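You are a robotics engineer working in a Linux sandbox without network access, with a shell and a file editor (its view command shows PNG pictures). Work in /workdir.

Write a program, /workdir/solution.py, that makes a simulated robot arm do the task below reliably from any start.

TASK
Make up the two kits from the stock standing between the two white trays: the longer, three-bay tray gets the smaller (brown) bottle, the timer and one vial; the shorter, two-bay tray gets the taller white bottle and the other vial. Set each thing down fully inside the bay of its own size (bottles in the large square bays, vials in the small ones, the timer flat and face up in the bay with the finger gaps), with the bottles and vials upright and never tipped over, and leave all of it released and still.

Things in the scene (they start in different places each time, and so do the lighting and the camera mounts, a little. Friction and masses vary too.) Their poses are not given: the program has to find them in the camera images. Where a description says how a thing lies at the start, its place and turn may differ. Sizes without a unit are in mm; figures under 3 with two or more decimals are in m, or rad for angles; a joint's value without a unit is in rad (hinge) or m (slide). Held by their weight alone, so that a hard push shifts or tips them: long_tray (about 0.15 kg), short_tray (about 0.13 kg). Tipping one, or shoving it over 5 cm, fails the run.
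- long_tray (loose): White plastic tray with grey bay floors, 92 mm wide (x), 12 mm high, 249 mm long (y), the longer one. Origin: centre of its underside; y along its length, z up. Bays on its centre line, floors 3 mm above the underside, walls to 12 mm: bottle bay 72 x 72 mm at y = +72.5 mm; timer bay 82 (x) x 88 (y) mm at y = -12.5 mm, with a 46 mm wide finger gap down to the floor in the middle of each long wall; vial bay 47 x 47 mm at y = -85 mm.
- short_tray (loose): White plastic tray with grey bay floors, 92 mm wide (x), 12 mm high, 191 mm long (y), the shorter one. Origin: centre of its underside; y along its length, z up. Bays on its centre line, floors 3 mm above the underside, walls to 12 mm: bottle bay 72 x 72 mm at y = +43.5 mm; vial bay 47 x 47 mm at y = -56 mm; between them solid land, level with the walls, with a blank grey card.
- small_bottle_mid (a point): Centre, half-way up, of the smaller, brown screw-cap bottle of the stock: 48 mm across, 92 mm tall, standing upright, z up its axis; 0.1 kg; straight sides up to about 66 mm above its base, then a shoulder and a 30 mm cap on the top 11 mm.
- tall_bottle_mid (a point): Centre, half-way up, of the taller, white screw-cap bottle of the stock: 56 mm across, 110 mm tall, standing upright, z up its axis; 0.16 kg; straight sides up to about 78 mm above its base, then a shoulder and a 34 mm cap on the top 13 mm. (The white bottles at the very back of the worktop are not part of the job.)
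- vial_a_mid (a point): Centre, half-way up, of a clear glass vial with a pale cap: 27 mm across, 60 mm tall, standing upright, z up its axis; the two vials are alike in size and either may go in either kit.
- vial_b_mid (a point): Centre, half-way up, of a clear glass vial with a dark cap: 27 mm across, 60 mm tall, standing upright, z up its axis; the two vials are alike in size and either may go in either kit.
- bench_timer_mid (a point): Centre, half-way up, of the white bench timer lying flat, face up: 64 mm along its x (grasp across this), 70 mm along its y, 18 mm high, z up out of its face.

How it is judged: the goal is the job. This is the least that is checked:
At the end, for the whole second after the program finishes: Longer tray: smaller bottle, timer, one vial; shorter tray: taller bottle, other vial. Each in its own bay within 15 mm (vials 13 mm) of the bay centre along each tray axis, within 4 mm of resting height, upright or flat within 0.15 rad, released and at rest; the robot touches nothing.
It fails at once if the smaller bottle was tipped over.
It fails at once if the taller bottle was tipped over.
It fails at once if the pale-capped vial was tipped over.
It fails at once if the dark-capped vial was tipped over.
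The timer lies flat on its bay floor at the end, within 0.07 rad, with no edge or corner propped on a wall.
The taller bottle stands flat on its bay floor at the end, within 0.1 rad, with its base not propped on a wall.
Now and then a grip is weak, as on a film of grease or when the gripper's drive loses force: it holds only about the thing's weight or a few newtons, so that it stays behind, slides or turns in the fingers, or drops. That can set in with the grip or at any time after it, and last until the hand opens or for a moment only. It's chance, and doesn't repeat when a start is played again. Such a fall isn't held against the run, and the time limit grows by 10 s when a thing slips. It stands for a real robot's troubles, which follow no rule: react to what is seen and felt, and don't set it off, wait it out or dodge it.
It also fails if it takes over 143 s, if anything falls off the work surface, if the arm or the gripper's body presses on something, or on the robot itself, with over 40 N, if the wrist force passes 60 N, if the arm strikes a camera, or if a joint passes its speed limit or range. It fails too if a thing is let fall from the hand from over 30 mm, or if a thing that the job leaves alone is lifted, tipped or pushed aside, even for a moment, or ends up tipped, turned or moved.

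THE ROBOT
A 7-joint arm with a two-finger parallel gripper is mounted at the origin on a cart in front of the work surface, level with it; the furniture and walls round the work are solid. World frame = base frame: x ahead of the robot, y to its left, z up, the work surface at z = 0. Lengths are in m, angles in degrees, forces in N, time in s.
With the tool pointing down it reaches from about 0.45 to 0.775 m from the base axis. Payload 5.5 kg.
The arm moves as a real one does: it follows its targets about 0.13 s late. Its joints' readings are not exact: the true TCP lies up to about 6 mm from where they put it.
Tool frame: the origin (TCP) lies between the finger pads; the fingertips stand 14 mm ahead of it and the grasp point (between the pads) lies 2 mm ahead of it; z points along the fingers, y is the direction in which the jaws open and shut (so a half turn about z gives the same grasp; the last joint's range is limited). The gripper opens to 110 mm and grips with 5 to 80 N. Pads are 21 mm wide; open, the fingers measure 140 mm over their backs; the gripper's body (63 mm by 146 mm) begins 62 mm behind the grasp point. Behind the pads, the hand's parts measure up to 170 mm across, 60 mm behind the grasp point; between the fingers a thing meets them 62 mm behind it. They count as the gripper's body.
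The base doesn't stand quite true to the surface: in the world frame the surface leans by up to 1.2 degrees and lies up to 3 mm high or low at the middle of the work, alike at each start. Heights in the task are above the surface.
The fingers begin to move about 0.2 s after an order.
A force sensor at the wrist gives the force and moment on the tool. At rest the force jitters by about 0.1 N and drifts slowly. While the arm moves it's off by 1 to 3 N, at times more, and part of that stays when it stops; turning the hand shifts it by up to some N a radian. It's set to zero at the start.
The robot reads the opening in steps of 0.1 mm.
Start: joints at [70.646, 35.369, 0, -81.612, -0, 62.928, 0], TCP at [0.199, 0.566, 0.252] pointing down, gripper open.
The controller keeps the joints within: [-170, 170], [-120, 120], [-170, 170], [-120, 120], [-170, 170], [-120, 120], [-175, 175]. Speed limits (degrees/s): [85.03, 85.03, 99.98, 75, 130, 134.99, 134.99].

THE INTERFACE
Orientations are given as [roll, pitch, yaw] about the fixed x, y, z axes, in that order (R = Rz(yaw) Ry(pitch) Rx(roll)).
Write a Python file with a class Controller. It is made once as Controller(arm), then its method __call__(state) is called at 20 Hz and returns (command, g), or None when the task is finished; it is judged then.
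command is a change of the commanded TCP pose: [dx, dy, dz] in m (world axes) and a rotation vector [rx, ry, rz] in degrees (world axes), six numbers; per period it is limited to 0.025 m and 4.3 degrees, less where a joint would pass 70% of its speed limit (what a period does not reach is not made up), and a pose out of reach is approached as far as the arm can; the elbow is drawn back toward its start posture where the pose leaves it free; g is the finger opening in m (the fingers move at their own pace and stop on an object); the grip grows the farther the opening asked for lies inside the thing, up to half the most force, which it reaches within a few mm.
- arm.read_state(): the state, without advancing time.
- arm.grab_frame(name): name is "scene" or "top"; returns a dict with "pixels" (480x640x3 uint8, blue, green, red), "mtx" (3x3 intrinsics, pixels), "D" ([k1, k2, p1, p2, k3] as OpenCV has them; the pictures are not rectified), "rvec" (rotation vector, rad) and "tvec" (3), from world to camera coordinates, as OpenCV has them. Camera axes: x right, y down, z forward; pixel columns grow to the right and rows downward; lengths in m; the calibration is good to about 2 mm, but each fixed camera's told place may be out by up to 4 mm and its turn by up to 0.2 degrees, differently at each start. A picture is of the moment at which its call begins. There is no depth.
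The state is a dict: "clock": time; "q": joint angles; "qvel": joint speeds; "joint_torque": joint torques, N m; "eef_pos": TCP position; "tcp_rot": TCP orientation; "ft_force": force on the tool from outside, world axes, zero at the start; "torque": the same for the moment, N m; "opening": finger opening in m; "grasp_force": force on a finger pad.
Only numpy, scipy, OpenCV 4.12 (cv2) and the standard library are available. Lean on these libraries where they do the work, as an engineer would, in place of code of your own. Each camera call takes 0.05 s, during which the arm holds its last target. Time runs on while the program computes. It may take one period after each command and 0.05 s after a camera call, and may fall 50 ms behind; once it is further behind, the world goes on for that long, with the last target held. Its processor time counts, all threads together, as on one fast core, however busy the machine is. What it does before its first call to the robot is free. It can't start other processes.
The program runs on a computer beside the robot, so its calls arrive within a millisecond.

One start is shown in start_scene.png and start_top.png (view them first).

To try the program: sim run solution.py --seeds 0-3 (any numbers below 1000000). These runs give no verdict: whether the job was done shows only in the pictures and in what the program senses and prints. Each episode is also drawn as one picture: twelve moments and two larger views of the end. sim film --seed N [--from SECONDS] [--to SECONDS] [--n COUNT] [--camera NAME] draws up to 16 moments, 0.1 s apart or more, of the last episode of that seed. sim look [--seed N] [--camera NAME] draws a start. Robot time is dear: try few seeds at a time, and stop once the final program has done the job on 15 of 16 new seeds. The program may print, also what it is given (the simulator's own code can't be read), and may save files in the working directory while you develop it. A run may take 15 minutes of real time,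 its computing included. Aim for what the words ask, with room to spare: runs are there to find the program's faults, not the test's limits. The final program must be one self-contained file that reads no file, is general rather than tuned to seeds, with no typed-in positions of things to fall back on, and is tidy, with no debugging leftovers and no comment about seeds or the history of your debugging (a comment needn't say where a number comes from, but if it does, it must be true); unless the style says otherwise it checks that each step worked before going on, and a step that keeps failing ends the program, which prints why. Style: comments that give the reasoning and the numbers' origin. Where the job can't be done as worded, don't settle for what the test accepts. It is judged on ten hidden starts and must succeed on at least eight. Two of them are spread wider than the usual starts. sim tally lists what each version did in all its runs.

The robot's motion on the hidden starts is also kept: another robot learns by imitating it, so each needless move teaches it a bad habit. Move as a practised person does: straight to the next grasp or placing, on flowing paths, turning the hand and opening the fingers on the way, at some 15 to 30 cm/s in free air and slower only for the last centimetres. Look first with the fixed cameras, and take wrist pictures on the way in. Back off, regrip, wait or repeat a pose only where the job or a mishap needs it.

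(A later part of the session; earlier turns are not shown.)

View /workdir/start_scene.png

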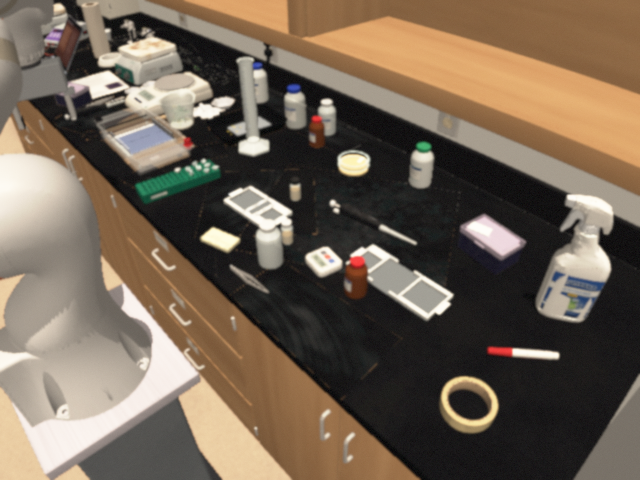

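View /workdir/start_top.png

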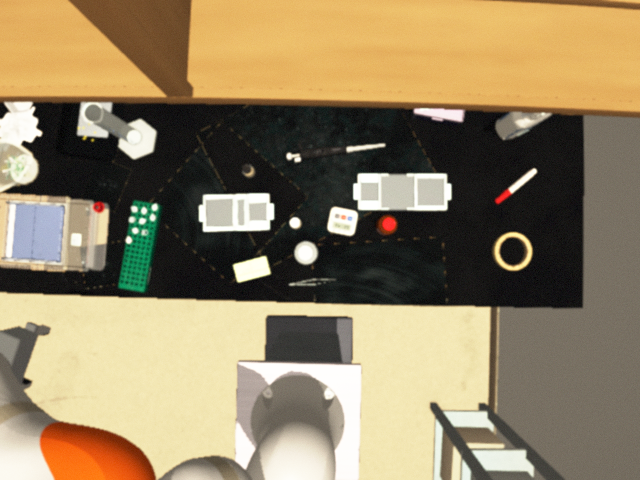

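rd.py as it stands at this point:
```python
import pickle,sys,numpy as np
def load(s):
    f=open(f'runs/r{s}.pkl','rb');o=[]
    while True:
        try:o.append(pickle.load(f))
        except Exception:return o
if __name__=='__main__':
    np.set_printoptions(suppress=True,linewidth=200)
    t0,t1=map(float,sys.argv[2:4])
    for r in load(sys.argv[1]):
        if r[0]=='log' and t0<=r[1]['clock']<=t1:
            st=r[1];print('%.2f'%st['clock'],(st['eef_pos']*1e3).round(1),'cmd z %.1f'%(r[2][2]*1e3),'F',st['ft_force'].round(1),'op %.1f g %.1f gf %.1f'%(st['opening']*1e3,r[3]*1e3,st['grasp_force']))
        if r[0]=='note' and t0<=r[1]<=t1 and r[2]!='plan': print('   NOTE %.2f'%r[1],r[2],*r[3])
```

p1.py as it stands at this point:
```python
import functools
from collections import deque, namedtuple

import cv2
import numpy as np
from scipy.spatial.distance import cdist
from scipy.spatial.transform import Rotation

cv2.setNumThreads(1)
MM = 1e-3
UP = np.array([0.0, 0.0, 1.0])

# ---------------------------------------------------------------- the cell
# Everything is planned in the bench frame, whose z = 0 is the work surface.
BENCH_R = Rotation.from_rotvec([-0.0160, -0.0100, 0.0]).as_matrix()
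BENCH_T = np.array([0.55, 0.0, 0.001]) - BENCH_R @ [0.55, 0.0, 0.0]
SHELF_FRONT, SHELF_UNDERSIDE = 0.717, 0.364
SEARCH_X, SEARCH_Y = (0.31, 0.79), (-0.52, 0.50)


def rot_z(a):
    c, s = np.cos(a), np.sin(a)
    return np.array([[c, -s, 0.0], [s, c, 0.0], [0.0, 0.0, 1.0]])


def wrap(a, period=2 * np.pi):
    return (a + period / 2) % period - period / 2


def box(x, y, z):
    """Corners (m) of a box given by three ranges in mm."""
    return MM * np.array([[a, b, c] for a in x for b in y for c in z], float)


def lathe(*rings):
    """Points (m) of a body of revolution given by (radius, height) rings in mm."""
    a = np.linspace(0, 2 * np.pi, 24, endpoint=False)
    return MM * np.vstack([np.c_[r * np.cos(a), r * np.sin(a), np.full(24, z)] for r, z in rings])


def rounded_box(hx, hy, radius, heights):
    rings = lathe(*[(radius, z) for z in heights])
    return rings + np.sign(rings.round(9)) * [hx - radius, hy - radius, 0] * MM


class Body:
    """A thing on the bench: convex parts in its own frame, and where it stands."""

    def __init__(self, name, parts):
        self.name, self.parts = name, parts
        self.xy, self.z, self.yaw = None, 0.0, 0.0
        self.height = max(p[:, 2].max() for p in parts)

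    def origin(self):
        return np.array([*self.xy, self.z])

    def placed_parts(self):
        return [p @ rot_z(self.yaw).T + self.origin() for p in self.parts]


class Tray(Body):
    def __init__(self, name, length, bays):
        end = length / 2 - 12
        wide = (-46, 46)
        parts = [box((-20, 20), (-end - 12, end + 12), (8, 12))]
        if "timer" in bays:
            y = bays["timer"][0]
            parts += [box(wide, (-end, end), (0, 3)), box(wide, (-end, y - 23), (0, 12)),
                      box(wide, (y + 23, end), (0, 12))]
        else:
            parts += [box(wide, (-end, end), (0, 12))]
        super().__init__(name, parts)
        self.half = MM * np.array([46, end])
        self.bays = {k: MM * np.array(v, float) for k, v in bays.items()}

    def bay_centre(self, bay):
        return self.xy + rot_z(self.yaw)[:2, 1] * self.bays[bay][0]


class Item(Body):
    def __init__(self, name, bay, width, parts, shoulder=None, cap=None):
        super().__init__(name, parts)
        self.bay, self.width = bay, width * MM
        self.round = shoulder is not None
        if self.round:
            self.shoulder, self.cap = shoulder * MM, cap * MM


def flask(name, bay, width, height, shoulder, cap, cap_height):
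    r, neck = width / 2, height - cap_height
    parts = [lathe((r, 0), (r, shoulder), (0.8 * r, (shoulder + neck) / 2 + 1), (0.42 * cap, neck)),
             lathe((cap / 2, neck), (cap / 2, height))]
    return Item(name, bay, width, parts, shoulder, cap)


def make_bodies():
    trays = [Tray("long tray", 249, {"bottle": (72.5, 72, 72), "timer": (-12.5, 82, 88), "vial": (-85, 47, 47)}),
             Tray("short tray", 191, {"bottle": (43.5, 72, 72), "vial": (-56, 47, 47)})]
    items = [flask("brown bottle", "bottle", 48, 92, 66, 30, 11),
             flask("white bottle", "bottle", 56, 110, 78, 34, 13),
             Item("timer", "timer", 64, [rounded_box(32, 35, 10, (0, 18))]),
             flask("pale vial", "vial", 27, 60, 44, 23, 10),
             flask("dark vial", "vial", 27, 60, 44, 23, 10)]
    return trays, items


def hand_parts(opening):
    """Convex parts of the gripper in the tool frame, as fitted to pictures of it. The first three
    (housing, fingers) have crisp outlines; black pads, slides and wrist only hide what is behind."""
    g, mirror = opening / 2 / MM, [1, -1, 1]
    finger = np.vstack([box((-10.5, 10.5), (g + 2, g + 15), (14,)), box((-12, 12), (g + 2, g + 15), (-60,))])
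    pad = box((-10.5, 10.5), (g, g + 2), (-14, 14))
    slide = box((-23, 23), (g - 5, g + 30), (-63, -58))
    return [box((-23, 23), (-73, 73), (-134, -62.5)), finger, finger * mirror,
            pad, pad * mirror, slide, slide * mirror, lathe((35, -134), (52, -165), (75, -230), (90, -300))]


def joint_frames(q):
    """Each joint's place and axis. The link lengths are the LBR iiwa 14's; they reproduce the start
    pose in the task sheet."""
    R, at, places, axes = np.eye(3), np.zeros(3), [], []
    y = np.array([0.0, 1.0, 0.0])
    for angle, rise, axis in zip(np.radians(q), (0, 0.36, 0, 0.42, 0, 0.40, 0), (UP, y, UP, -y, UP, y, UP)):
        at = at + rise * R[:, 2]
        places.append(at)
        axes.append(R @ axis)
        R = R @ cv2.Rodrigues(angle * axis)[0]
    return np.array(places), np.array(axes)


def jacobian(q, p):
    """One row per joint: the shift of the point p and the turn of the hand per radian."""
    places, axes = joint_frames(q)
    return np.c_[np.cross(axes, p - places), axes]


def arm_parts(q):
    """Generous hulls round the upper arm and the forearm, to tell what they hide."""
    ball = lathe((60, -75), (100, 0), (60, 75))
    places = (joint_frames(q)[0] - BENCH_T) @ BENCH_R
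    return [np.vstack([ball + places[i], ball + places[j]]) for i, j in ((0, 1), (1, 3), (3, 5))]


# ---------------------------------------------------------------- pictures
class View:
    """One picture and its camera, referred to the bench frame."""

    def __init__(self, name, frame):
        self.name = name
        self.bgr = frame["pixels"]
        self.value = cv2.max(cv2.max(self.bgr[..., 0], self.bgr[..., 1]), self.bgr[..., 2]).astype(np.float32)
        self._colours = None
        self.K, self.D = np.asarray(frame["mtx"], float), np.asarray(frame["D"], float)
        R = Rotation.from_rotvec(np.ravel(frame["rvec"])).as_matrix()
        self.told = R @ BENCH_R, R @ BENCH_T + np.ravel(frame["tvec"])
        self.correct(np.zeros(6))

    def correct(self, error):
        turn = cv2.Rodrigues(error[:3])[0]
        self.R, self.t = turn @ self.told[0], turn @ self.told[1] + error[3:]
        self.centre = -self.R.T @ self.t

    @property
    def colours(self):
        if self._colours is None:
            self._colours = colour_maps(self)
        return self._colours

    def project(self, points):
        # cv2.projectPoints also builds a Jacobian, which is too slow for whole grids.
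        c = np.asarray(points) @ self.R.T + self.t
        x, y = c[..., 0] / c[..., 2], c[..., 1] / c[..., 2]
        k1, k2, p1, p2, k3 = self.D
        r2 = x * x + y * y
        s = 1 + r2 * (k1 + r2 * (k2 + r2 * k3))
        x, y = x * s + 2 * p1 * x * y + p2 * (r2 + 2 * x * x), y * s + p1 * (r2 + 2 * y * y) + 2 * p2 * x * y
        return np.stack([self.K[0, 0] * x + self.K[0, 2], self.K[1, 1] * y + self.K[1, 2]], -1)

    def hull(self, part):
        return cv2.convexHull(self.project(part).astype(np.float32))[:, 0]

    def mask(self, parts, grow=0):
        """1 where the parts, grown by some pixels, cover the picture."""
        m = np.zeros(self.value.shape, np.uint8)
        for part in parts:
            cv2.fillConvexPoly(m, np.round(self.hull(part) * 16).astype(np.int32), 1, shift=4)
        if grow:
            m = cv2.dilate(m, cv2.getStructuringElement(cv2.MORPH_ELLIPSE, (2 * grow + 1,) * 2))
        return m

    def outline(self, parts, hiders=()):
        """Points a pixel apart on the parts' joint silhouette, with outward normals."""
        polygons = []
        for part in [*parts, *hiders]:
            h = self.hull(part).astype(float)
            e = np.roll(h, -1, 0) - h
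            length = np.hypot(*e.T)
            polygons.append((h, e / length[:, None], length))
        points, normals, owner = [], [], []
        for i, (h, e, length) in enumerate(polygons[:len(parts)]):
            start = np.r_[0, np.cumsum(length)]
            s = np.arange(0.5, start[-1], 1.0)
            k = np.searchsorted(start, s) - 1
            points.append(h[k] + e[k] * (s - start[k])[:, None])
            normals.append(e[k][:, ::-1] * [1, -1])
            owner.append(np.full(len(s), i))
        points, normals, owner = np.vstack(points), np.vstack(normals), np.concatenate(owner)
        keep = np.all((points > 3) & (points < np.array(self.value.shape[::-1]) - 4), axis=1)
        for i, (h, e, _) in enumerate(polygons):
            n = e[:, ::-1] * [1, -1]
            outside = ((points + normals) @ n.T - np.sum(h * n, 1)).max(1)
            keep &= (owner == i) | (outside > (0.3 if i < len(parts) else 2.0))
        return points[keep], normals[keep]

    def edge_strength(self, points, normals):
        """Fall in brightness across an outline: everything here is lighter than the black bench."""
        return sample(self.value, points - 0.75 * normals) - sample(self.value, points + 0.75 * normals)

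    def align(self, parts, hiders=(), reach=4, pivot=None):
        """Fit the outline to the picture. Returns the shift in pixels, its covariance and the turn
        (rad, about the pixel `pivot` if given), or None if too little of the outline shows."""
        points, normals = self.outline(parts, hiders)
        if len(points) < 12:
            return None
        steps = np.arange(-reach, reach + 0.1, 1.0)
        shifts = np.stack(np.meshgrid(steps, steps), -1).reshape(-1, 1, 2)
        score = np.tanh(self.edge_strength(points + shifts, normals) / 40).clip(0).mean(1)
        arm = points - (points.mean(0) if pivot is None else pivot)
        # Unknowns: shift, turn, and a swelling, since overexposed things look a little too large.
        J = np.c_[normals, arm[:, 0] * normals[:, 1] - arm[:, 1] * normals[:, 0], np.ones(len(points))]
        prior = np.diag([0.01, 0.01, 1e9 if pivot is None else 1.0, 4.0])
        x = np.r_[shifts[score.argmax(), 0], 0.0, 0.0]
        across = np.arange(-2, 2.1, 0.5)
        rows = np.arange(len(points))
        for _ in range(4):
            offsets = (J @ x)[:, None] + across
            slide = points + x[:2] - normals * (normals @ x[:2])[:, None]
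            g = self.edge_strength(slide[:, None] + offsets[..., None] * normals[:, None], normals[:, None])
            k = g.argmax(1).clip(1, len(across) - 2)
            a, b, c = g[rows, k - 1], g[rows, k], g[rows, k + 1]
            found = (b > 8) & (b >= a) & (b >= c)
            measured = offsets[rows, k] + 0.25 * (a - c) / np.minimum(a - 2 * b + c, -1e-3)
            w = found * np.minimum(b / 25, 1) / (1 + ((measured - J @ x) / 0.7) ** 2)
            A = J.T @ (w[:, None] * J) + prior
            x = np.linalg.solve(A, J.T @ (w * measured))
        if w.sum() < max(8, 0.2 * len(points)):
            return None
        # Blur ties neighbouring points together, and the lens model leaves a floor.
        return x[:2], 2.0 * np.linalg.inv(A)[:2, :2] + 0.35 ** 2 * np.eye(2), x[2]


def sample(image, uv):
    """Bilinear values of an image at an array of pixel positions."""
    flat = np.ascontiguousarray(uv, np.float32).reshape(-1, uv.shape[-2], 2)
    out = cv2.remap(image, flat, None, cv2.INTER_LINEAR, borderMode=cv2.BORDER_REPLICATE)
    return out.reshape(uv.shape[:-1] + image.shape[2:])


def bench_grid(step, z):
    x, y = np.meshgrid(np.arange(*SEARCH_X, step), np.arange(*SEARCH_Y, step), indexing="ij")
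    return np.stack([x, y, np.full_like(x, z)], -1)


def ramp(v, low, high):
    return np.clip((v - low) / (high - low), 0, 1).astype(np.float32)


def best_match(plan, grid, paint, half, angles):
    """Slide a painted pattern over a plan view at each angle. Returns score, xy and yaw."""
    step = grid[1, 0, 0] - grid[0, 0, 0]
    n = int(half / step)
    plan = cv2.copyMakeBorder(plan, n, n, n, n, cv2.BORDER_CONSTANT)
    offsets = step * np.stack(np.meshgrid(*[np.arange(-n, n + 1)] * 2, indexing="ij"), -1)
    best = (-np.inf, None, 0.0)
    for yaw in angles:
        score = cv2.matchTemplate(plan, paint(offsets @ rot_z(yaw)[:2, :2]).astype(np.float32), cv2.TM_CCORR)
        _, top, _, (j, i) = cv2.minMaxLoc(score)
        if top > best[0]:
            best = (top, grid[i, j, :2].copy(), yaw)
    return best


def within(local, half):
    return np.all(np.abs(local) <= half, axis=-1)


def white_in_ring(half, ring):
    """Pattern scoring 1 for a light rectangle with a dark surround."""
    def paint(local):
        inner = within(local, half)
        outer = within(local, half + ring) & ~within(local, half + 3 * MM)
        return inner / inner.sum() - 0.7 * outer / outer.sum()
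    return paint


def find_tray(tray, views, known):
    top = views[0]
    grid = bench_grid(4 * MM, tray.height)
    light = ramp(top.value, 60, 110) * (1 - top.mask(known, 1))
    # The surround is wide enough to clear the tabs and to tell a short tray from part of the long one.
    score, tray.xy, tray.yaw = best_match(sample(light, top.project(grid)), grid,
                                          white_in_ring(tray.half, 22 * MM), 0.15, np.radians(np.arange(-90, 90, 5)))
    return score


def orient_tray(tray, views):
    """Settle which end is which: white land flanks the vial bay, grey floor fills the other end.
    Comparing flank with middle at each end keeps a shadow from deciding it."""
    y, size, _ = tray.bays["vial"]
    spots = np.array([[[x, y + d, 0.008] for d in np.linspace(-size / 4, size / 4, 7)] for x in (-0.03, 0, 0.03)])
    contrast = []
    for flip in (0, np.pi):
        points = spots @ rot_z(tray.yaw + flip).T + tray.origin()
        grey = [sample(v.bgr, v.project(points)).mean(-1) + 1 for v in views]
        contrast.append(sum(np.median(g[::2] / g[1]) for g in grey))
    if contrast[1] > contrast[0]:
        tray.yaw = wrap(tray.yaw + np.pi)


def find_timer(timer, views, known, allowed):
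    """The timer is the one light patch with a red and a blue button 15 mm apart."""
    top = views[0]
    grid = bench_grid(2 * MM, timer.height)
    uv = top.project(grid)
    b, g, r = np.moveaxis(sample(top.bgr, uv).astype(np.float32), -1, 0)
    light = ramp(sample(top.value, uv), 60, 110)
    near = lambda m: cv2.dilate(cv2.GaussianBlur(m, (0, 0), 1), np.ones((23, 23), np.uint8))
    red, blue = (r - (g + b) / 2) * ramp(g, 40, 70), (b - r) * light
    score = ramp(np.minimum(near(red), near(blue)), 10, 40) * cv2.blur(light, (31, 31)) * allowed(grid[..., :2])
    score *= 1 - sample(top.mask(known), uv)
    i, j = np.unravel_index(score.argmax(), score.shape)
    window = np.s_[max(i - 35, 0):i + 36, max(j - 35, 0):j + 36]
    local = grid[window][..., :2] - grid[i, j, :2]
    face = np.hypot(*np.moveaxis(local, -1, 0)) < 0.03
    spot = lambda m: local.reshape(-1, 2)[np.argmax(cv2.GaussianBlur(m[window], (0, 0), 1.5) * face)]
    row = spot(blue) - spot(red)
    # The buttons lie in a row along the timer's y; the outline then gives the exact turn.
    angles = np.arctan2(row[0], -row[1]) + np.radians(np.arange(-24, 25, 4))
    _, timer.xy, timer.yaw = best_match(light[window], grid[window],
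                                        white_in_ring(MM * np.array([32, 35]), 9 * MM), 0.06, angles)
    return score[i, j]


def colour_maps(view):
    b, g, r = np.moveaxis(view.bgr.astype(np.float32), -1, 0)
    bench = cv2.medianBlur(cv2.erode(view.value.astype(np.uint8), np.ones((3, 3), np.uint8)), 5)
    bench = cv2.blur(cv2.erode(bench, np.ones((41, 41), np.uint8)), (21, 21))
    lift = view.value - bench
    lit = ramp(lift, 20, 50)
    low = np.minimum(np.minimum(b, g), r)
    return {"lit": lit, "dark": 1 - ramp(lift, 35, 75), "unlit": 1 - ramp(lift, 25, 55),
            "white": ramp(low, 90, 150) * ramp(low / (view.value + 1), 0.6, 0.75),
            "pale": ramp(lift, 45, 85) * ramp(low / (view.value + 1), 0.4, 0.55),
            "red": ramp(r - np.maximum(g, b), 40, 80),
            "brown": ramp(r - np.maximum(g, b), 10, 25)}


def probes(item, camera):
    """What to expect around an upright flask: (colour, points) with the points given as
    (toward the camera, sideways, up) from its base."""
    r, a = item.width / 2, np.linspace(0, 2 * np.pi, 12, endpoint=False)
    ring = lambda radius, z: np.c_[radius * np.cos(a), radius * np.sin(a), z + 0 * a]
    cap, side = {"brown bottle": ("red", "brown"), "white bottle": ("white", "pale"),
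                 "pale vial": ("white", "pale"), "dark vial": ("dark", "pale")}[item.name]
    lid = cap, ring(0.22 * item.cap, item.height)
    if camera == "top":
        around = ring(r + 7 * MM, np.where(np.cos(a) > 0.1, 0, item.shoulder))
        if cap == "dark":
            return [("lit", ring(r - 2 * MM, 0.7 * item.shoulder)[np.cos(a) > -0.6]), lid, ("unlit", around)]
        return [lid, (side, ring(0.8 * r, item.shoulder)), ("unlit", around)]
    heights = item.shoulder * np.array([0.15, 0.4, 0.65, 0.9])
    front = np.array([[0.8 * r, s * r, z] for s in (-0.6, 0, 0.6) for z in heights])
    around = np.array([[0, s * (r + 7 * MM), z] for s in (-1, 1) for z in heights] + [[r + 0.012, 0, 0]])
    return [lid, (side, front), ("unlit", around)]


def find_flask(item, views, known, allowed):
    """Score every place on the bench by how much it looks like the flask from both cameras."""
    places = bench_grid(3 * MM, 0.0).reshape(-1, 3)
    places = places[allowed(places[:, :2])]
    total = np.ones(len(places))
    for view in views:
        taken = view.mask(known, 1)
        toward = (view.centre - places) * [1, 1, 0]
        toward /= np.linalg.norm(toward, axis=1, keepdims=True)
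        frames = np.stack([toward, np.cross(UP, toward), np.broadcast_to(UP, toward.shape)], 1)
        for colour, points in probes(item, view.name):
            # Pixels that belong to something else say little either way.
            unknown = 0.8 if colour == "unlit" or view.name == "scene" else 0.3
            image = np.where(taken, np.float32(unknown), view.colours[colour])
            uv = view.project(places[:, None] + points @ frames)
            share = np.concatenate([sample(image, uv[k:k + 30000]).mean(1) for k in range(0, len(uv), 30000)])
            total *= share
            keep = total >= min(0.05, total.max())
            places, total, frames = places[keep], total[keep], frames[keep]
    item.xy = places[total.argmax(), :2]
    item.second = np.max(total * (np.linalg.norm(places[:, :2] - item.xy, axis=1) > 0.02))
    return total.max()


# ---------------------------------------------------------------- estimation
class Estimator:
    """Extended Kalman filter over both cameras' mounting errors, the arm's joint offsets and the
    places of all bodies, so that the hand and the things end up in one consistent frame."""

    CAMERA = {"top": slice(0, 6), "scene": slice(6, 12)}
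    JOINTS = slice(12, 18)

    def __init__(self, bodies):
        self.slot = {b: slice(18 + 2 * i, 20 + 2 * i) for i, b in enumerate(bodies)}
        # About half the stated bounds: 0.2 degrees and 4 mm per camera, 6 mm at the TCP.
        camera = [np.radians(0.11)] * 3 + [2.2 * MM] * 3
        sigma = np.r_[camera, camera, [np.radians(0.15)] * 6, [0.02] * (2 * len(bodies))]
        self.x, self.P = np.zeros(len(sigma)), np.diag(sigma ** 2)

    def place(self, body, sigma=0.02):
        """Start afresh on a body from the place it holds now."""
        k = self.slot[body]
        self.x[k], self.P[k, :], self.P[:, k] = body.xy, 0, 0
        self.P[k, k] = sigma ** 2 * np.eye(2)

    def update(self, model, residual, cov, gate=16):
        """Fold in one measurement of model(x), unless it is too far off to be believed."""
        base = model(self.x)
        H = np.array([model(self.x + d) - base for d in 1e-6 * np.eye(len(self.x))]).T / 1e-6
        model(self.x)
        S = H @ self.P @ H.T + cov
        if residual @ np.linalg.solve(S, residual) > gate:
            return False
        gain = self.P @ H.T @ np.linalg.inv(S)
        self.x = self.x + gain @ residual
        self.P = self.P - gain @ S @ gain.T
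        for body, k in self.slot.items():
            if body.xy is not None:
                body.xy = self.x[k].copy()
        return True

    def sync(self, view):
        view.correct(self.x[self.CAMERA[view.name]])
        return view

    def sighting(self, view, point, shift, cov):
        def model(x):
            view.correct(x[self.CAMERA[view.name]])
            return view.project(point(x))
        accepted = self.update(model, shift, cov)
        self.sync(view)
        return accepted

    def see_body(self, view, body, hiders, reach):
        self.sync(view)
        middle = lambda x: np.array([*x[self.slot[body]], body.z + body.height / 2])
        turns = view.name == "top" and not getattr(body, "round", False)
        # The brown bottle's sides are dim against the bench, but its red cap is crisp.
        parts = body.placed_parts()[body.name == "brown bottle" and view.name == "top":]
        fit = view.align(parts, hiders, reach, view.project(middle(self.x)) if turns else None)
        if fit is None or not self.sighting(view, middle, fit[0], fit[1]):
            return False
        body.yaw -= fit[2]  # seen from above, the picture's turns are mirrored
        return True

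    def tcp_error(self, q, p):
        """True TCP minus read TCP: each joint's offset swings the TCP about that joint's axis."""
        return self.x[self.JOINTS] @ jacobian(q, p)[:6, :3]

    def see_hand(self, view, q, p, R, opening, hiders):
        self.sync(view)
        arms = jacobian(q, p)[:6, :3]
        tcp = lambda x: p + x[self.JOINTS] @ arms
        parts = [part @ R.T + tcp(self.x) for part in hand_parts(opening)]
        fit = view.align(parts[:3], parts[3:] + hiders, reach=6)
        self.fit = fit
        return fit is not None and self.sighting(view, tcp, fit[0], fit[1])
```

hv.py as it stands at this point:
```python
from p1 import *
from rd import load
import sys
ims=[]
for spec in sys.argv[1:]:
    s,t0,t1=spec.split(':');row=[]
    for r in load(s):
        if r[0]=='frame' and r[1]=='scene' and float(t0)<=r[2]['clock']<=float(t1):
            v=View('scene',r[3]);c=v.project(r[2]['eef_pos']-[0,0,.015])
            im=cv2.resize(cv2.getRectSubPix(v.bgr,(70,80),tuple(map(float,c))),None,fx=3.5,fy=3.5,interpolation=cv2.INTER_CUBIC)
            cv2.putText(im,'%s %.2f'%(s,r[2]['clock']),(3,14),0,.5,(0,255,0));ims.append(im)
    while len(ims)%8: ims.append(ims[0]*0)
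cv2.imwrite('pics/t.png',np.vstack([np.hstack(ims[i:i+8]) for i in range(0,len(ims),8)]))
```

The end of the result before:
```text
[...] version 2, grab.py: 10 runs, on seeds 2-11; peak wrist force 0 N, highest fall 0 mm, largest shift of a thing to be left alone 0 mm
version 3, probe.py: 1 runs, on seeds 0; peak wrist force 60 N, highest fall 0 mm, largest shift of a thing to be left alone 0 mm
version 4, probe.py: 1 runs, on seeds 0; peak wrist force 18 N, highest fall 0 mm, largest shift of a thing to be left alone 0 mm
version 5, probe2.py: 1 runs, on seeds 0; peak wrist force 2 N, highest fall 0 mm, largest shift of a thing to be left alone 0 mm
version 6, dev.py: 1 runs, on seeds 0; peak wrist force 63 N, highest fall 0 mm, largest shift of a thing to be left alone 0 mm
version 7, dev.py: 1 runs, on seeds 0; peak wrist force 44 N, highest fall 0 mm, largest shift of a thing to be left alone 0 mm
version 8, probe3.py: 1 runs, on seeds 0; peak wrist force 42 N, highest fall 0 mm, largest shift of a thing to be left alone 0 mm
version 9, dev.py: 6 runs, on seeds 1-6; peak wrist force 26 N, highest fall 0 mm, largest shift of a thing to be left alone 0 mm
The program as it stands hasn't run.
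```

```bash
cd /workdir; python3 - <<'E'
s=open('p1.py').read()
s=s.replace('''    def align(self''','''    def contrast(self, points, normals):
        """0 to 1 for a change of colour across an outline, either way: this also works on a tray."""
        inner, outer = (sample(self.bgr, points + k * normals).astype(np.float32) for k in (-1, 1))
        return np.tanh(np.abs(inner - outer).max(-1) / (12 + 0.08 * np.maximum(inner, outer).max(-1)))

    def align(self''')
s=s.replace('''# ---------------------------------------------------------------- estimation''','''def marks(item):
    """Spots that tell an upright or face-up item from anything else: (point, colour test)."""
    level = lambda low, high: lambda v: ramp(v, low, high)
    redness = lambda c: (c[..., 2] - c[..., :2].max(-1)) / (c.max(-1) + 20)
    if not item.round:
        blueness = lambda c: (c[..., 0] - c[..., 2]) / (c.max(-1) + 20)
        return [([0.0116, 0, item.height], lambda c: ramp(redness(c), 0.05, 0.2)),
                ([0.0116, -0.017, item.height], lambda c: ramp(blueness(c), 0.0, 0.12))]
    test = {"brown bottle": lambda c: ramp(redness(c), 0.2, 0.45),
            "dark vial": lambda c: 1 - ramp(c.max(-1), 75, 115)}.get(item.name, lambda c: ramp(c.min(-1), 70, 110))
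    return [([0, 0, item.height], test)]


def likeness(view, item, offsets, hiders):
    """How much the picture looks like the item at each small offset from its place, on the bench or
    on a tray; None if the hiders cover most of it."""
    parts = item.placed_parts()
    points, normals = view.outline(parts, hiders)
    if len(points) < 0.55 * len(view.outline(parts)[0]):
        return None
    middle = item.origin() + item.height / 2 * UP
    shifts = view.project(middle + offsets) - view.project(middle)
    score = view.contrast(points + shifts[:, None], normals).mean(1)
    hidden = view.mask(hiders)
    for point, test in marks(item):
        at = item.origin() + rot_z(item.yaw) @ point
        if not sample(hidden, view.project(at[None]))[0]:
            score *= 0.4 + 0.6 * test(sample(view.bgr, view.project(at + offsets)).astype(np.float32))
    return score


def square_of_offsets(reach, step):
    a = np.arange(-reach, reach + step / 2, step)
    return np.stack(np.meshgrid(a, a, [0.0]), -1).reshape(-1, 3)


# ---------------------------------------------------------------- estimation''').replace("    level = lambda low, high: lambda v: ramp(v, low, high)\n","")
open('p1.py','w').write(s)
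E
cat > t5.py <<'E'
from p1 import *
from rd import load
import sys,collections
np.set_printoptions(suppress=True,linewidth=200,precision=2)
pos=collections.defaultdict(list);neg=collections.defaultdict(list);off=collections.defaultdict(list)
for s in sys.argv[1:]:
    R=load(s);F=[r for r in R if r[0]=='frame']
    if len(F[0])<6: continue
    trays,items=make_bodies();E=Estimator(trays+items);fin=F[-1][5]
    plans=[(r[1],r[3][0]) for r in R if r[0]=='note' and r[2]=='plan']
    for _,n,st,f,x,B in F[2:]:
        E.x=x;v=E.sync(View(n,f));p=BENCH_R.T@(st['eef_pos']-BENCH_T);Rt=BENCH_R.T@Rotation.from_euler('xyz',st['tcp_rot'],degrees=True).as_matrix()
        p=p+E.tcp_error(st['q'],p)
        robot=[q@Rt.T+p for q in hand_parts(st['opening'])]+arm_parts(st['q'])
        cur=[nm for t,nm in plans if t<=st['clock']][-1] if st['grasp_force']>.5 else None
        for it in items:
            for o in items: o.xy,o.z,o.yaw=B[o.name]
            placed=it.z>0
            if not placed: it.xy,it.z,it.yaw=fin[it.name]
            if it.z==0 or cur==it.name: continue
            d=lambda b:np.linalg.norm(b.origin()+b.height/2*UP-v.centre)
            hid=robot+[q for o in items if o is not it and d(o)<d(it) for q in o.placed_parts()]
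            O=square_of_offsets(.012,.001);sc=likeness(v,it,O,hid)
            if sc is None: continue
            (pos if placed else neg)[it.name,n].append(sc.max())
            if placed: off[s,it.name,n].append(O[sc.argmax(),:2]*1e3)
for k in sorted(pos): print(k,len(pos[k]),np.percentile(pos[k],[0,5,50]),'neg',len(neg[k]),neg[k] and np.percentile(neg[k],[50,95,100]))
for k in off: print(k,len(off[k]),np.median(off[k],0),np.abs(off[k]).max(0))
E
python3 t5.py 0 1 2 3 4 5 6
```

```text
('brown bottle', 'scene') 47 [0.91 0.93 0.97] neg 105 [0.19 0.42 0.61]
('brown bottle', 'top') 4 [0.95 0.96 0.98] neg 0 []
('dark vial', 'scene') 65 [0.72 0.72 0.76] neg 73 [0.54 0.62 0.63]
('dark vial', 'top') 4 [0.89 0.9  0.96] neg 0 []
('pale vial', 'scene') 89 [0.69 0.72 0.86] neg 69 [0.22 0.69 0.72]
('pale vial', 'top') 4 [0.74 0.75 0.87] neg 0 []
('timer', 'scene') 140 [0.28 0.65 0.76] neg 43 [0.12 0.13 0.34]
('timer', 'top') 3 [0.88 0.88 0.93] neg 0 []
('white bottle', 'scene') 88 [0.79 0.82 0.87] neg 83 [0.18 0.51 0.63]
('white bottle', 'top') 4 [0.8  0.8  0.82] neg 0 []
('0', 'dark vial', 'scene') 36 [0. 1.] [7. 4.]
('0', 'timer', 'scene') 27 [-1. -1.] [12.  7.]
('0', 'white bottle', 'scene') 19 [-2.  1.] [2. 2.]
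('0', 'brown bottle', 'scene') 9 [-3. -3.] [3. 3.]
('0', 'brown bottle', 'top') 1 [-2. -1.] [2. 1.]
('0', 'white bottle', 'top') 1 [ -3. -10.] [ 3. 10.]
('0', 'dark vial', 'top') 1 [ 0. -2.] [0. 2.]
('0', 'pale vial', 'scene') 1 [1. 8.] [1. 8.]
('1', 'timer', 'scene') 28 [1. 3.] [4. 7.]
('1', 'brown bottle', 'scene') 21 [1. 1.] [1. 1.]
('1', 'dark vial', 'scene') 15 [-8. -8.] [8. 8.]
('1', 'pale vial', 'scene') 6 [-1.  -1.5] [1. 2.]
('1', 'brown bottle', 'top') 1 [0. 1.] [0. 1.]
('1', 'timer', 'top') 1 [-1.  1.] [1. 1.]
('1', 'pale vial', 'top') 1 [-2. -1.] [2. 1.]
('1', 'dark vial', 'top') 1 [-3.  6.] [3. 6.]
('1', 'white bottle', 'scene') 1 [-3. -2.] [3. 2.]
('2', 'timer', 'scene') 14 [-3.  0.] [4. 6.]
('2', 'dark vial', 'scene') 7 [ 0. -2.] [1. 5.]
('2', 'timer', 'top') 1 [ 0. -1.] [0. 1.]
('2', 'dark vial', 'top') 1 [ 0. -9.] [0. 9.]
('3', 'white bottle', 'scene') 5 [-1. -2.] [4. 8.]
('4', 'pale vial', 'scene') 31 [-8. -4.] [10.  7.]
('4', 'timer', 'scene') 17 [-4.  1.] [12. 12.]
('4', 'white bottle', 'scene') 14 [-3. -1.] [3. 1.]
('4', 'brown bottle', 'scene') 7 [-2.  0.] [2. 2.]
('4', 'brown bottle', 'top') 1 [-1. -3.] [1. 3.]
('4', 'white bottle', 'top') 1 [-1.  4.] [1. 4.]
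('4', 'pale vial', 'top') 1 [-1.  3.] [1. 3.]
('4', 'dark vial', 'scene') 1 [ 0. -1.] [0. 1.]
('5', 'white bottle', 'scene') 30 [-4. -2.] [5. 4.]
('5', 'pale vial', 'scene') 24 [-3.  -1.5] [5. 5.]
('5', 'timer', 'scene') 15 [-5. -3.] [5. 7.]
('5', 'dark vial', 'scene') 6 [-6.  0.] [6. 0.]
('5', 'white bottle', 'top') 1 [-1. 12.] [ 1. 12.]
('5', 'pale vial', 'top') 1 [-2. -1.] [2. 1.]
('5', 'dark vial', 'top') 1 [-4.  6.] [4. 6.]
('5', 'brown bottle', 'scene') 1 [-3.  3.] [3. 3.]
('6', 'timer', 'scene') 39 [-6.  1.] [12. 12.]
('6', 'pale vial', 'scene') 27 [-2. -1.] [2. 2.]
('6', 'white bottle', 'scene') 19 [2. 2.] [6. 3.]
('6', 'brown bottle', 'scene') 9 [0. 1.] [0. 1.]
('6', 'brown bottle', 'top') 1 [-1. -1.] [1. 1.]
('6', 'white bottle', 'top') 1 [-5. -1.] [5. 1.]
('6', 'timer', 'top') 1 [-1.  1.] [1. 1.]
('6', 'pale vial', 'top') 1 [-1. -3.] [1. 3.]
```

```bash
cd /workdir; python3 - <<'E'
s=open('p1.py').read()
s=s.replace("def likeness(view, item, offsets, hiders):","def likeness(view, first, item, offsets, hiders):")
s=s.replace('''    score = view.contrast(points + shifts[:, None], normals).mean(1)
''','''    points = points + shifts[:, None]
    # Edges that were there in the first picture belong to the tray and prove nothing.
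    weight = 1.05 - first.contrast(points, normals)
    score = np.sum(weight * view.contrast(points, normals) ** 2, 1) / (weight.sum(1) + 0.05 * len(normals))
''')
open('p1.py','w').write(s)
s=open('t5.py').read()
s=s.replace("likeness(v,it","likeness(v,first[n],it").replace("    plans=","    first={r[1]:View(r[1],r[3]) for r in F[:2]}\n    plans=")
s=s.replace("for k in off: print(k,","for k in off:\n  if np.abs(off[k]).max()>4.5: print(k,")
open('t5.py','w').write(s)
E
python3 t5.py 0 1 2 3 4 5 6
cat > fin.py <<'E'
from p1 import *
from rd import load
import sys
rows=[]
for s in sys.argv[1:]:
    F=[r for r in load(s) if r[0]=='frame'];trays,items=make_bodies();E=Estimator(trays+items);row=[]
    for _,n,st,f,x,B in F[-2:]:
        E.x=x;v=E.sync(View(n,f))
        for b in trays+items: b.xy,b.z,b.yaw=B[b.name]
        for t in trays:
            c=v.project(t.origin()+[0,0,.03*(n=='scene')]);k=4 if n=='top' or t.xy[1]>0 else 3;w,h=(480//k)|1,(300//k)|1
            im=cv2.resize(cv2.getRectSubPix(v.bgr,(w,h),tuple(map(float,c))),None,fx=k,fy=k,interpolation=cv2.INTER_CUBIC)[:300,:480]
            for it in items:
                if it.z>0:
                    for q in v.outline(it.placed_parts())[0][::3]: cv2.circle(im,tuple(((q-c+[w/2,h/2])*k).astype(int)),1,(0,255,0))
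            cv2.putText(im,s,(3,16),0,.6,(0,255,255),2);row.append(im)
    rows.append(np.hstack(row))
cv2.imwrite('pics/t.png',np.vstack(rows))
E
python3 fin.py 0 1 4 5 6
```

View /workdir/pics/t.png

```text
('brown bottle', 'scene') 47 [0.79 0.82 0.88] neg 105 [0.05 0.15 0.36]
('brown bottle', 'top') 4 [0.85 0.86 0.91] neg 0 []
('dark vial', 'scene') 65 [0.54 0.55 0.59] neg 73 [0.16 0.2  0.33]
('dark vial', 'top') 4 [0.69 0.71 0.87] neg 0 []
('pale vial', 'scene') 89 [0.43 0.47 0.63] neg 69 [0.07 0.31 0.36]
('pale vial', 'top') 4 [0.68 0.7  0.78] neg 0 []
('timer', 'scene') 140 [0.25 0.44 0.57] neg 43 [0.04 0.06 0.17]
('timer', 'top') 3 [0.76 0.77 0.8 ] neg 0 []
('white bottle', 'scene') 88 [0.65 0.66 0.73] neg 83 [0.07 0.15 0.41]
('white bottle', 'top') 4 [0.66 0.66 0.68] neg 0 []
('0', 'timer', 'scene') 27 [-1. -1.] [4. 7.]
('0', 'white bottle', 'top') 1 [-3. -9.] [3. 9.]
('1', 'dark vial', 'scene') 15 [-8. -8.] [8. 9.]
('1', 'pale vial', 'scene') 6 [4.5 6. ] [5. 7.]
('1', 'dark vial', 'top') 1 [-3.  6.] [3. 6.]
('2', 'timer', 'scene') 14 [-3.  0.] [4. 6.]
('2', 'dark vial', 'top') 1 [ 0. -9.] [0. 9.]
('4', 'timer', 'scene') 17 [-1. -2.] [ 7. 10.]
('5', 'pale vial', 'scene') 24 [-5. -4.] [6. 5.]
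('5', 'timer', 'scene') 15 [-6. -3.] [11.  7.]
('5', 'dark vial', 'scene') 6 [-6.  0.] [6. 0.]
('5', 'white bottle', 'top') 1 [-2. 12.] [ 2. 12.]
('5', 'dark vial', 'top') 1 [-4.  5.] [4. 5.]
('6', 'timer', 'scene') 39 [0. 0.] [6. 1.]
('6', 'pale vial', 'scene') 27 [-2. -2.] [4. 6.]
('6', 'white bottle', 'scene') 19 [1. 2.] [6. 3.]
('6', 'white bottle', 'top') 1 [-5. -1.] [5. 1.]
```

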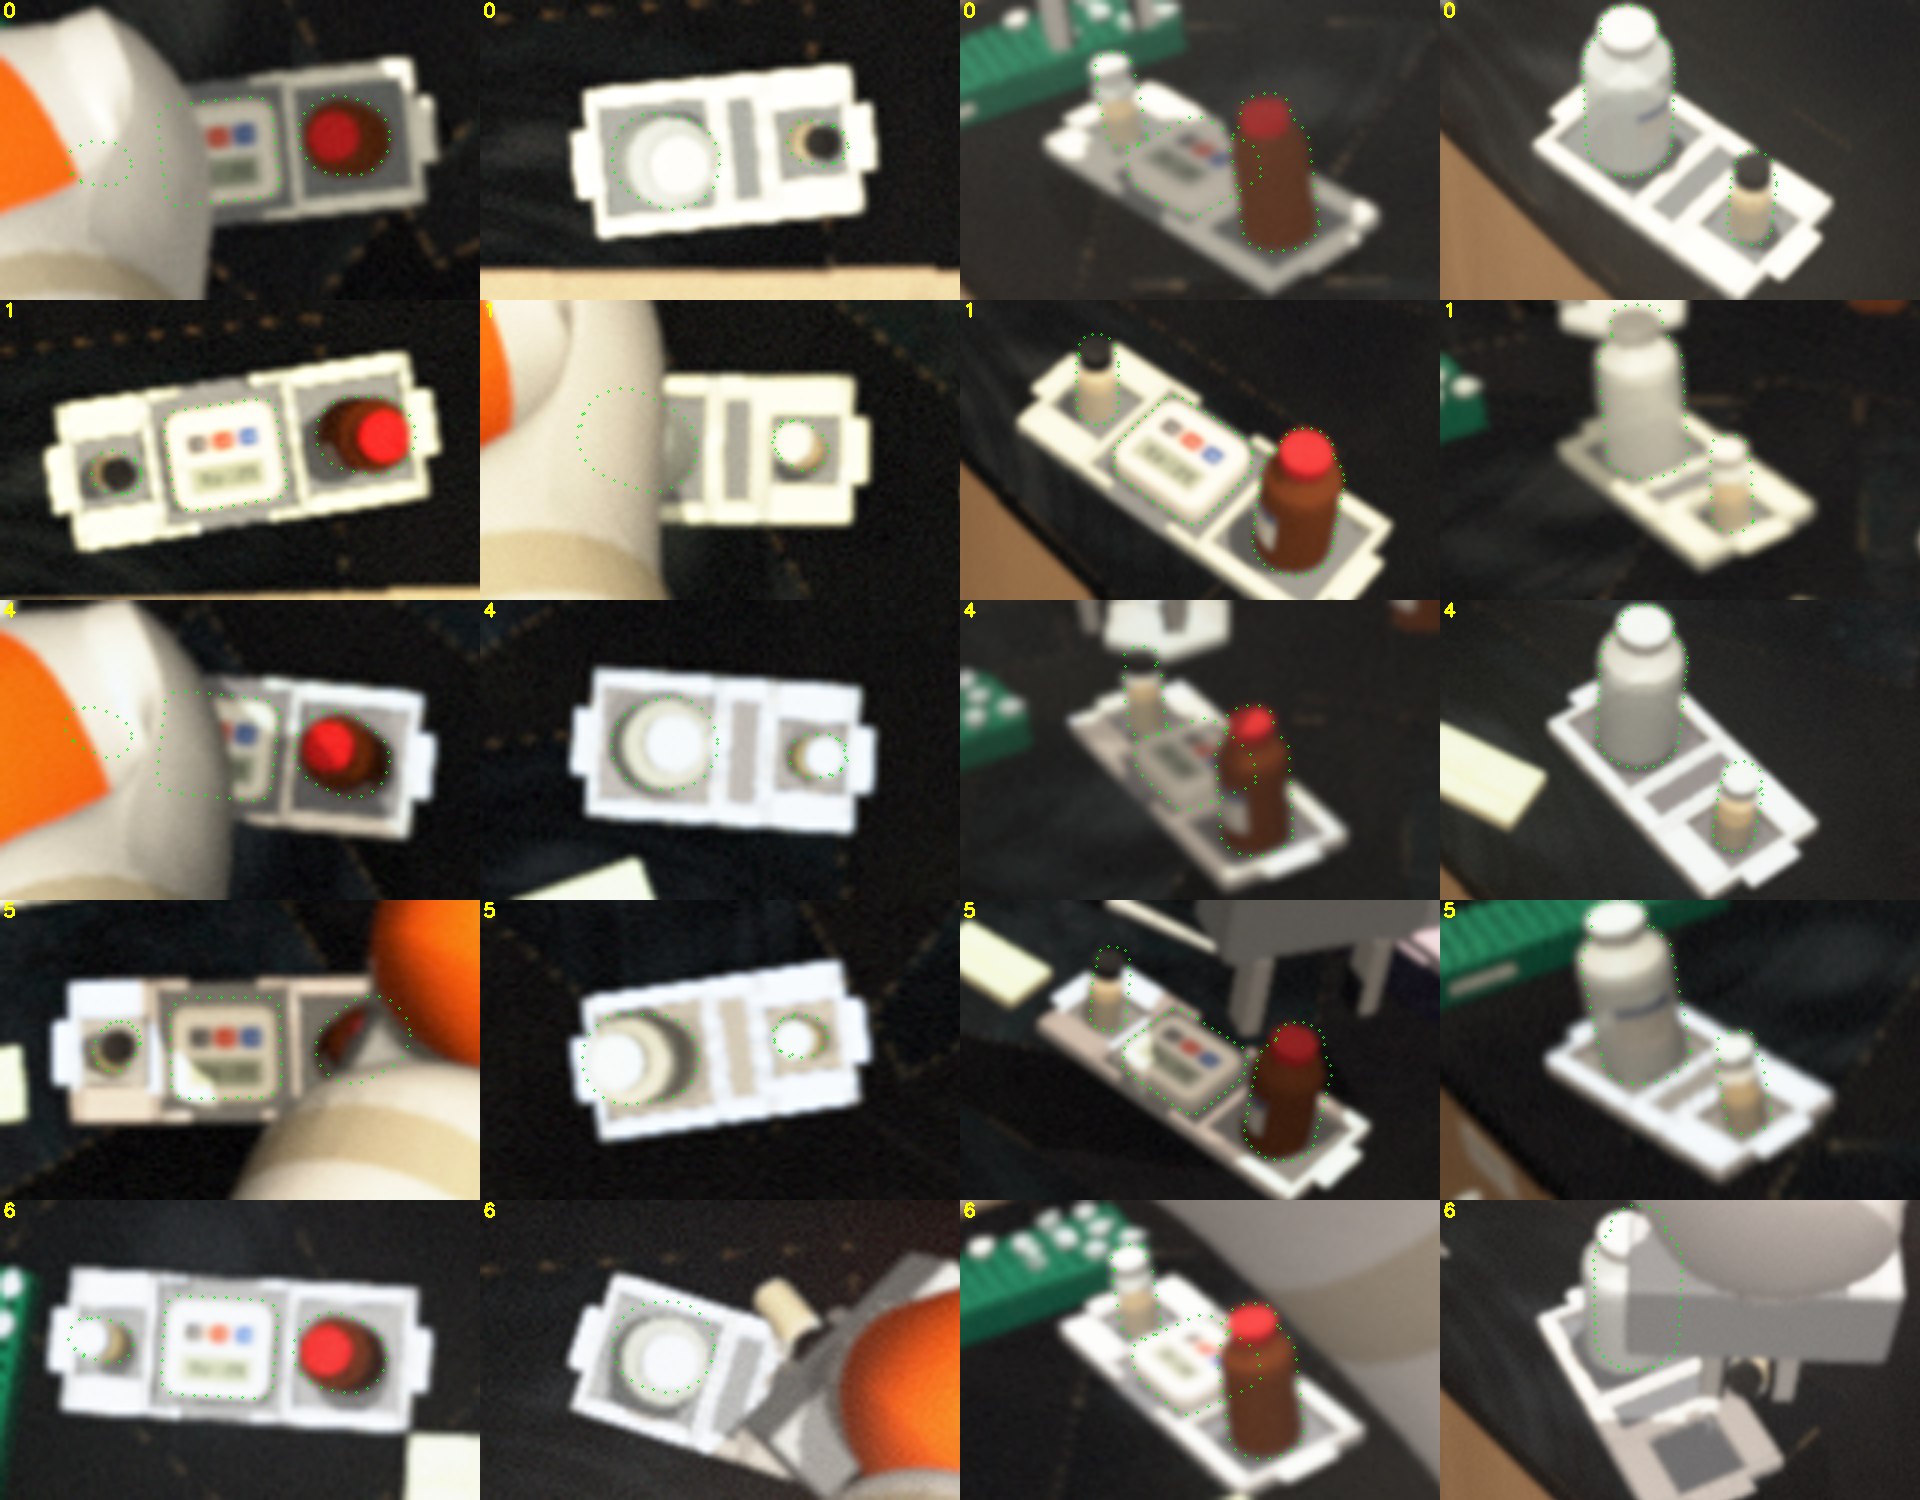

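```bash
cd /workdir; python3 - <<'E'
s=open('p1.py').read()
s=s.replace('''def square_of_offsets''','''def has_slid(view, parts, hiders):
    """Whether a held thing's lower edge is missing where it should be and shows clearly further down."""
    points, normals = view.outline(parts, hiders)
    points, normals = (a[normals[:, 1] > 0.5] for a in (points, normals))
    if len(points) < 6:
        return False
    slides, middle = MM * np.arange(-4, 34), parts[0].mean(0)
    shifts = view.project(middle - np.outer(slides, UP)) - view.project(middle)
    points = points + shifts[:, None]
    here = view.contrast(points[slides <= 4 * MM], normals).mean(1).max()
    lower = np.tanh(view.edge_strength(points[slides >= 9 * MM], normals) / 25).mean(1).max()
    return here, lower


def square_of_offsets''')
open('p1.py','w').write(s)
E
cat > t6.py <<'E'
from p1 import *
from rd import load
import sys,collections
np.set_printoptions(suppress=True,linewidth=200,precision=2)
GH={"brown bottle": 0.050, "white bottle": 0.062, "pale vial": 0.034, "dark vial": 0.034, "timer": 0.019}
for s in sys.argv[1:]:
    R=load(s);F=[r for r in R if r[0]=='frame']
    trays,items=make_bodies();E=Estimator(trays+items)
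    plans=[(r[1],r[3]) for r in R if r[0]=='note' and r[2]=='plan'];out=collections.defaultdict(list)
    for _,n,st,f,x,B in F[2:]:
        if st['grasp_force']<.5 or n!='scene': continue
        E.x=x;v=E.sync(View(n,f));p=BENCH_R.T@(st['eef_pos']-BENCH_T);Rt=BENCH_R.T@Rotation.from_euler('xyz',st['tcp_rot'],degrees=True).as_matrix()
        p=p+E.tcp_error(st['q'],p)
        robot=[q@Rt.T+p for q in hand_parts(st['opening'])]
        cur=[nm for t,nm in plans if t<=st['clock']][-1]
        for o in items: o.xy,o.z,o.yaw=B[o.name]
        it=[o for o in items if o.name==cur[0]][0];it.xy=p[:2];it.z=p[2]-cur[3][2];it.yaw=np.arctan2(-Rt[1,0],-Rt[0,0])+cur[5]
        d=lambda b:np.linalg.norm(b.origin()+b.height/2*UP-v.centre)
        hid=robot[1:3]+[q for o in items if o is not it and d(o)<d(it) for q in o.placed_parts()]
        r=has_slid(v,it.placed_parts(),hid)
        out[it.name].append('%.2f/%.2f'%r if r else '-')
    for k in out: print(s,k,*out[k])
E
python3 t6.py 0 1 2 3 4 5 6
```

```text
0 dark vial 0.99/0.25 1.00/0.13 0.99/0.21 0.99/0.05 1.00/0.03 0.66/0.32 0.86/0.15 0.94/0.02
0 timer 1.00/0.45 1.00/0.42 1.00/0.40 1.00/0.33 1.00/0.33 0.85/0.39 0.97/0.59
0 white bottle 0.99/0.25 0.99/0.10 0.99/0.12 0.99/0.07 0.99/0.07 0.68/0.21 0.85/0.03
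0 brown bottle 0.95/0.05 0.94/0.07 0.94/0.08 0.90/0.06 0.81/0.17 0.84/0.11 0.81/0.09 0.98/0.60 0.92/0.15
0 pale vial 1.00/0.49 1.00/0.47 1.00/0.41 0.99/0.32 - 0.67/0.43
1 timer 1.00/0.30 1.00/0.04 0.99/0.15 1.00/0.25 0.85/0.42 1.00/0.34 0.89/0.40 0.94/-0.12
1 brown bottle 0.97/0.02 0.97/0.03 0.97/0.20 0.98/0.19 0.99/0.14 0.96/-0.11
1 dark vial 1.00/0.47 1.00/0.56 1.00/0.21 0.82/0.11
1 pale vial 1.00/0.47 1.00/0.43 1.00/0.30 1.00/0.16 1.00/-0.12 1.00/0.51 0.93/0.90
1 white bottle 1.00/0.17 1.00/0.10 0.87/0.33 0.96/0.19
2 timer 1.00/0.45 1.00/0.63 1.00/0.68 1.00/0.63 0.91/0.11 0.93/0.67
2 dark vial 1.00/0.39 1.00/0.32 0.97/0.38 0.73/0.47 0.72/0.46
2 white bottle 0.55/0.95 0.31/0.93
3 white bottle 0.99/0.10 0.99/0.23 1.00/0.22 1.00/0.25 0.80/0.27 1.00/0.09 0.67/0.41 0.71/0.45 0.92/0.12
3 pale vial 1.00/0.44 1.00/0.37 1.00/0.48 0.99/0.39 1.00/0.53 0.67/0.92 0.88/0.91 0.89/0.91
4 pale vial 0.99/0.45 0.99/0.41 0.99/0.34 0.99/0.23 0.99/0.10 0.91/0.07 0.62/0.56
4 timer 0.99/0.56 1.00/0.06 1.00/0.21 0.99/0.33 0.76/0.09 0.82/0.12
4 white bottle 0.99/0.12 0.99/0.09 0.99/0.07 0.99/0.20 0.98/0.07 0.99/0.21 0.98/0.15 0.88/0.02
4 brown bottle 0.86/0.03 0.80/0.21 0.80/0.07 0.92/0.05 0.91/0.05 0.93/0.79
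4 dark vial 0.99/0.25 0.99/0.23 - 0.76/0.50
5 white bottle 0.99/0.20 0.99/0.19 0.93/-0.02 0.77/0.21
5 pale vial 1.00/0.69 1.00/0.57 1.00/0.45 0.86/0.64 0.79/0.16
5 timer 1.00/0.05 1.00/0.08 1.00/0.22 1.00/0.24 0.80/0.33 0.84/0.31
5 dark vial 1.00/0.33 1.00/0.35 0.99/0.09 0.76/0.56 0.79/0.79
5 brown bottle 0.89/0.06 0.86/0.05 0.91/0.05 0.92/0.04 0.98/0.57 0.96/0.01
6 timer 1.00/0.36 1.00/0.21 1.00/0.22 1.00/0.29 0.98/0.42 0.89/-0.00 0.93/0.35
6 pale vial 1.00/0.25 1.00/0.33 0.99/0.19 0.99/0.34 0.99/0.56 0.80/0.75 0.60/0.70 0.63/0.28 0.61/0.47
6 white bottle 0.99/0.12 0.99/0.12 0.99/0.02 0.99/0.11 0.99/0.08 0.99/0.25 0.85/0.01
6 brown bottle 0.94/0.05 0.94/0.05 0.92/0.02 0.87/0.03 0.82/0.16 0.85/0.08 0.80/0.28 0.92/0.28 0.98/0.16
6 dark vial 0.58/0.97 0.84/0.97 0.84/0.97 0.85/0.97 0.82/0.98 0.80/0.21 0.17/0.40 0.17/0.41
```

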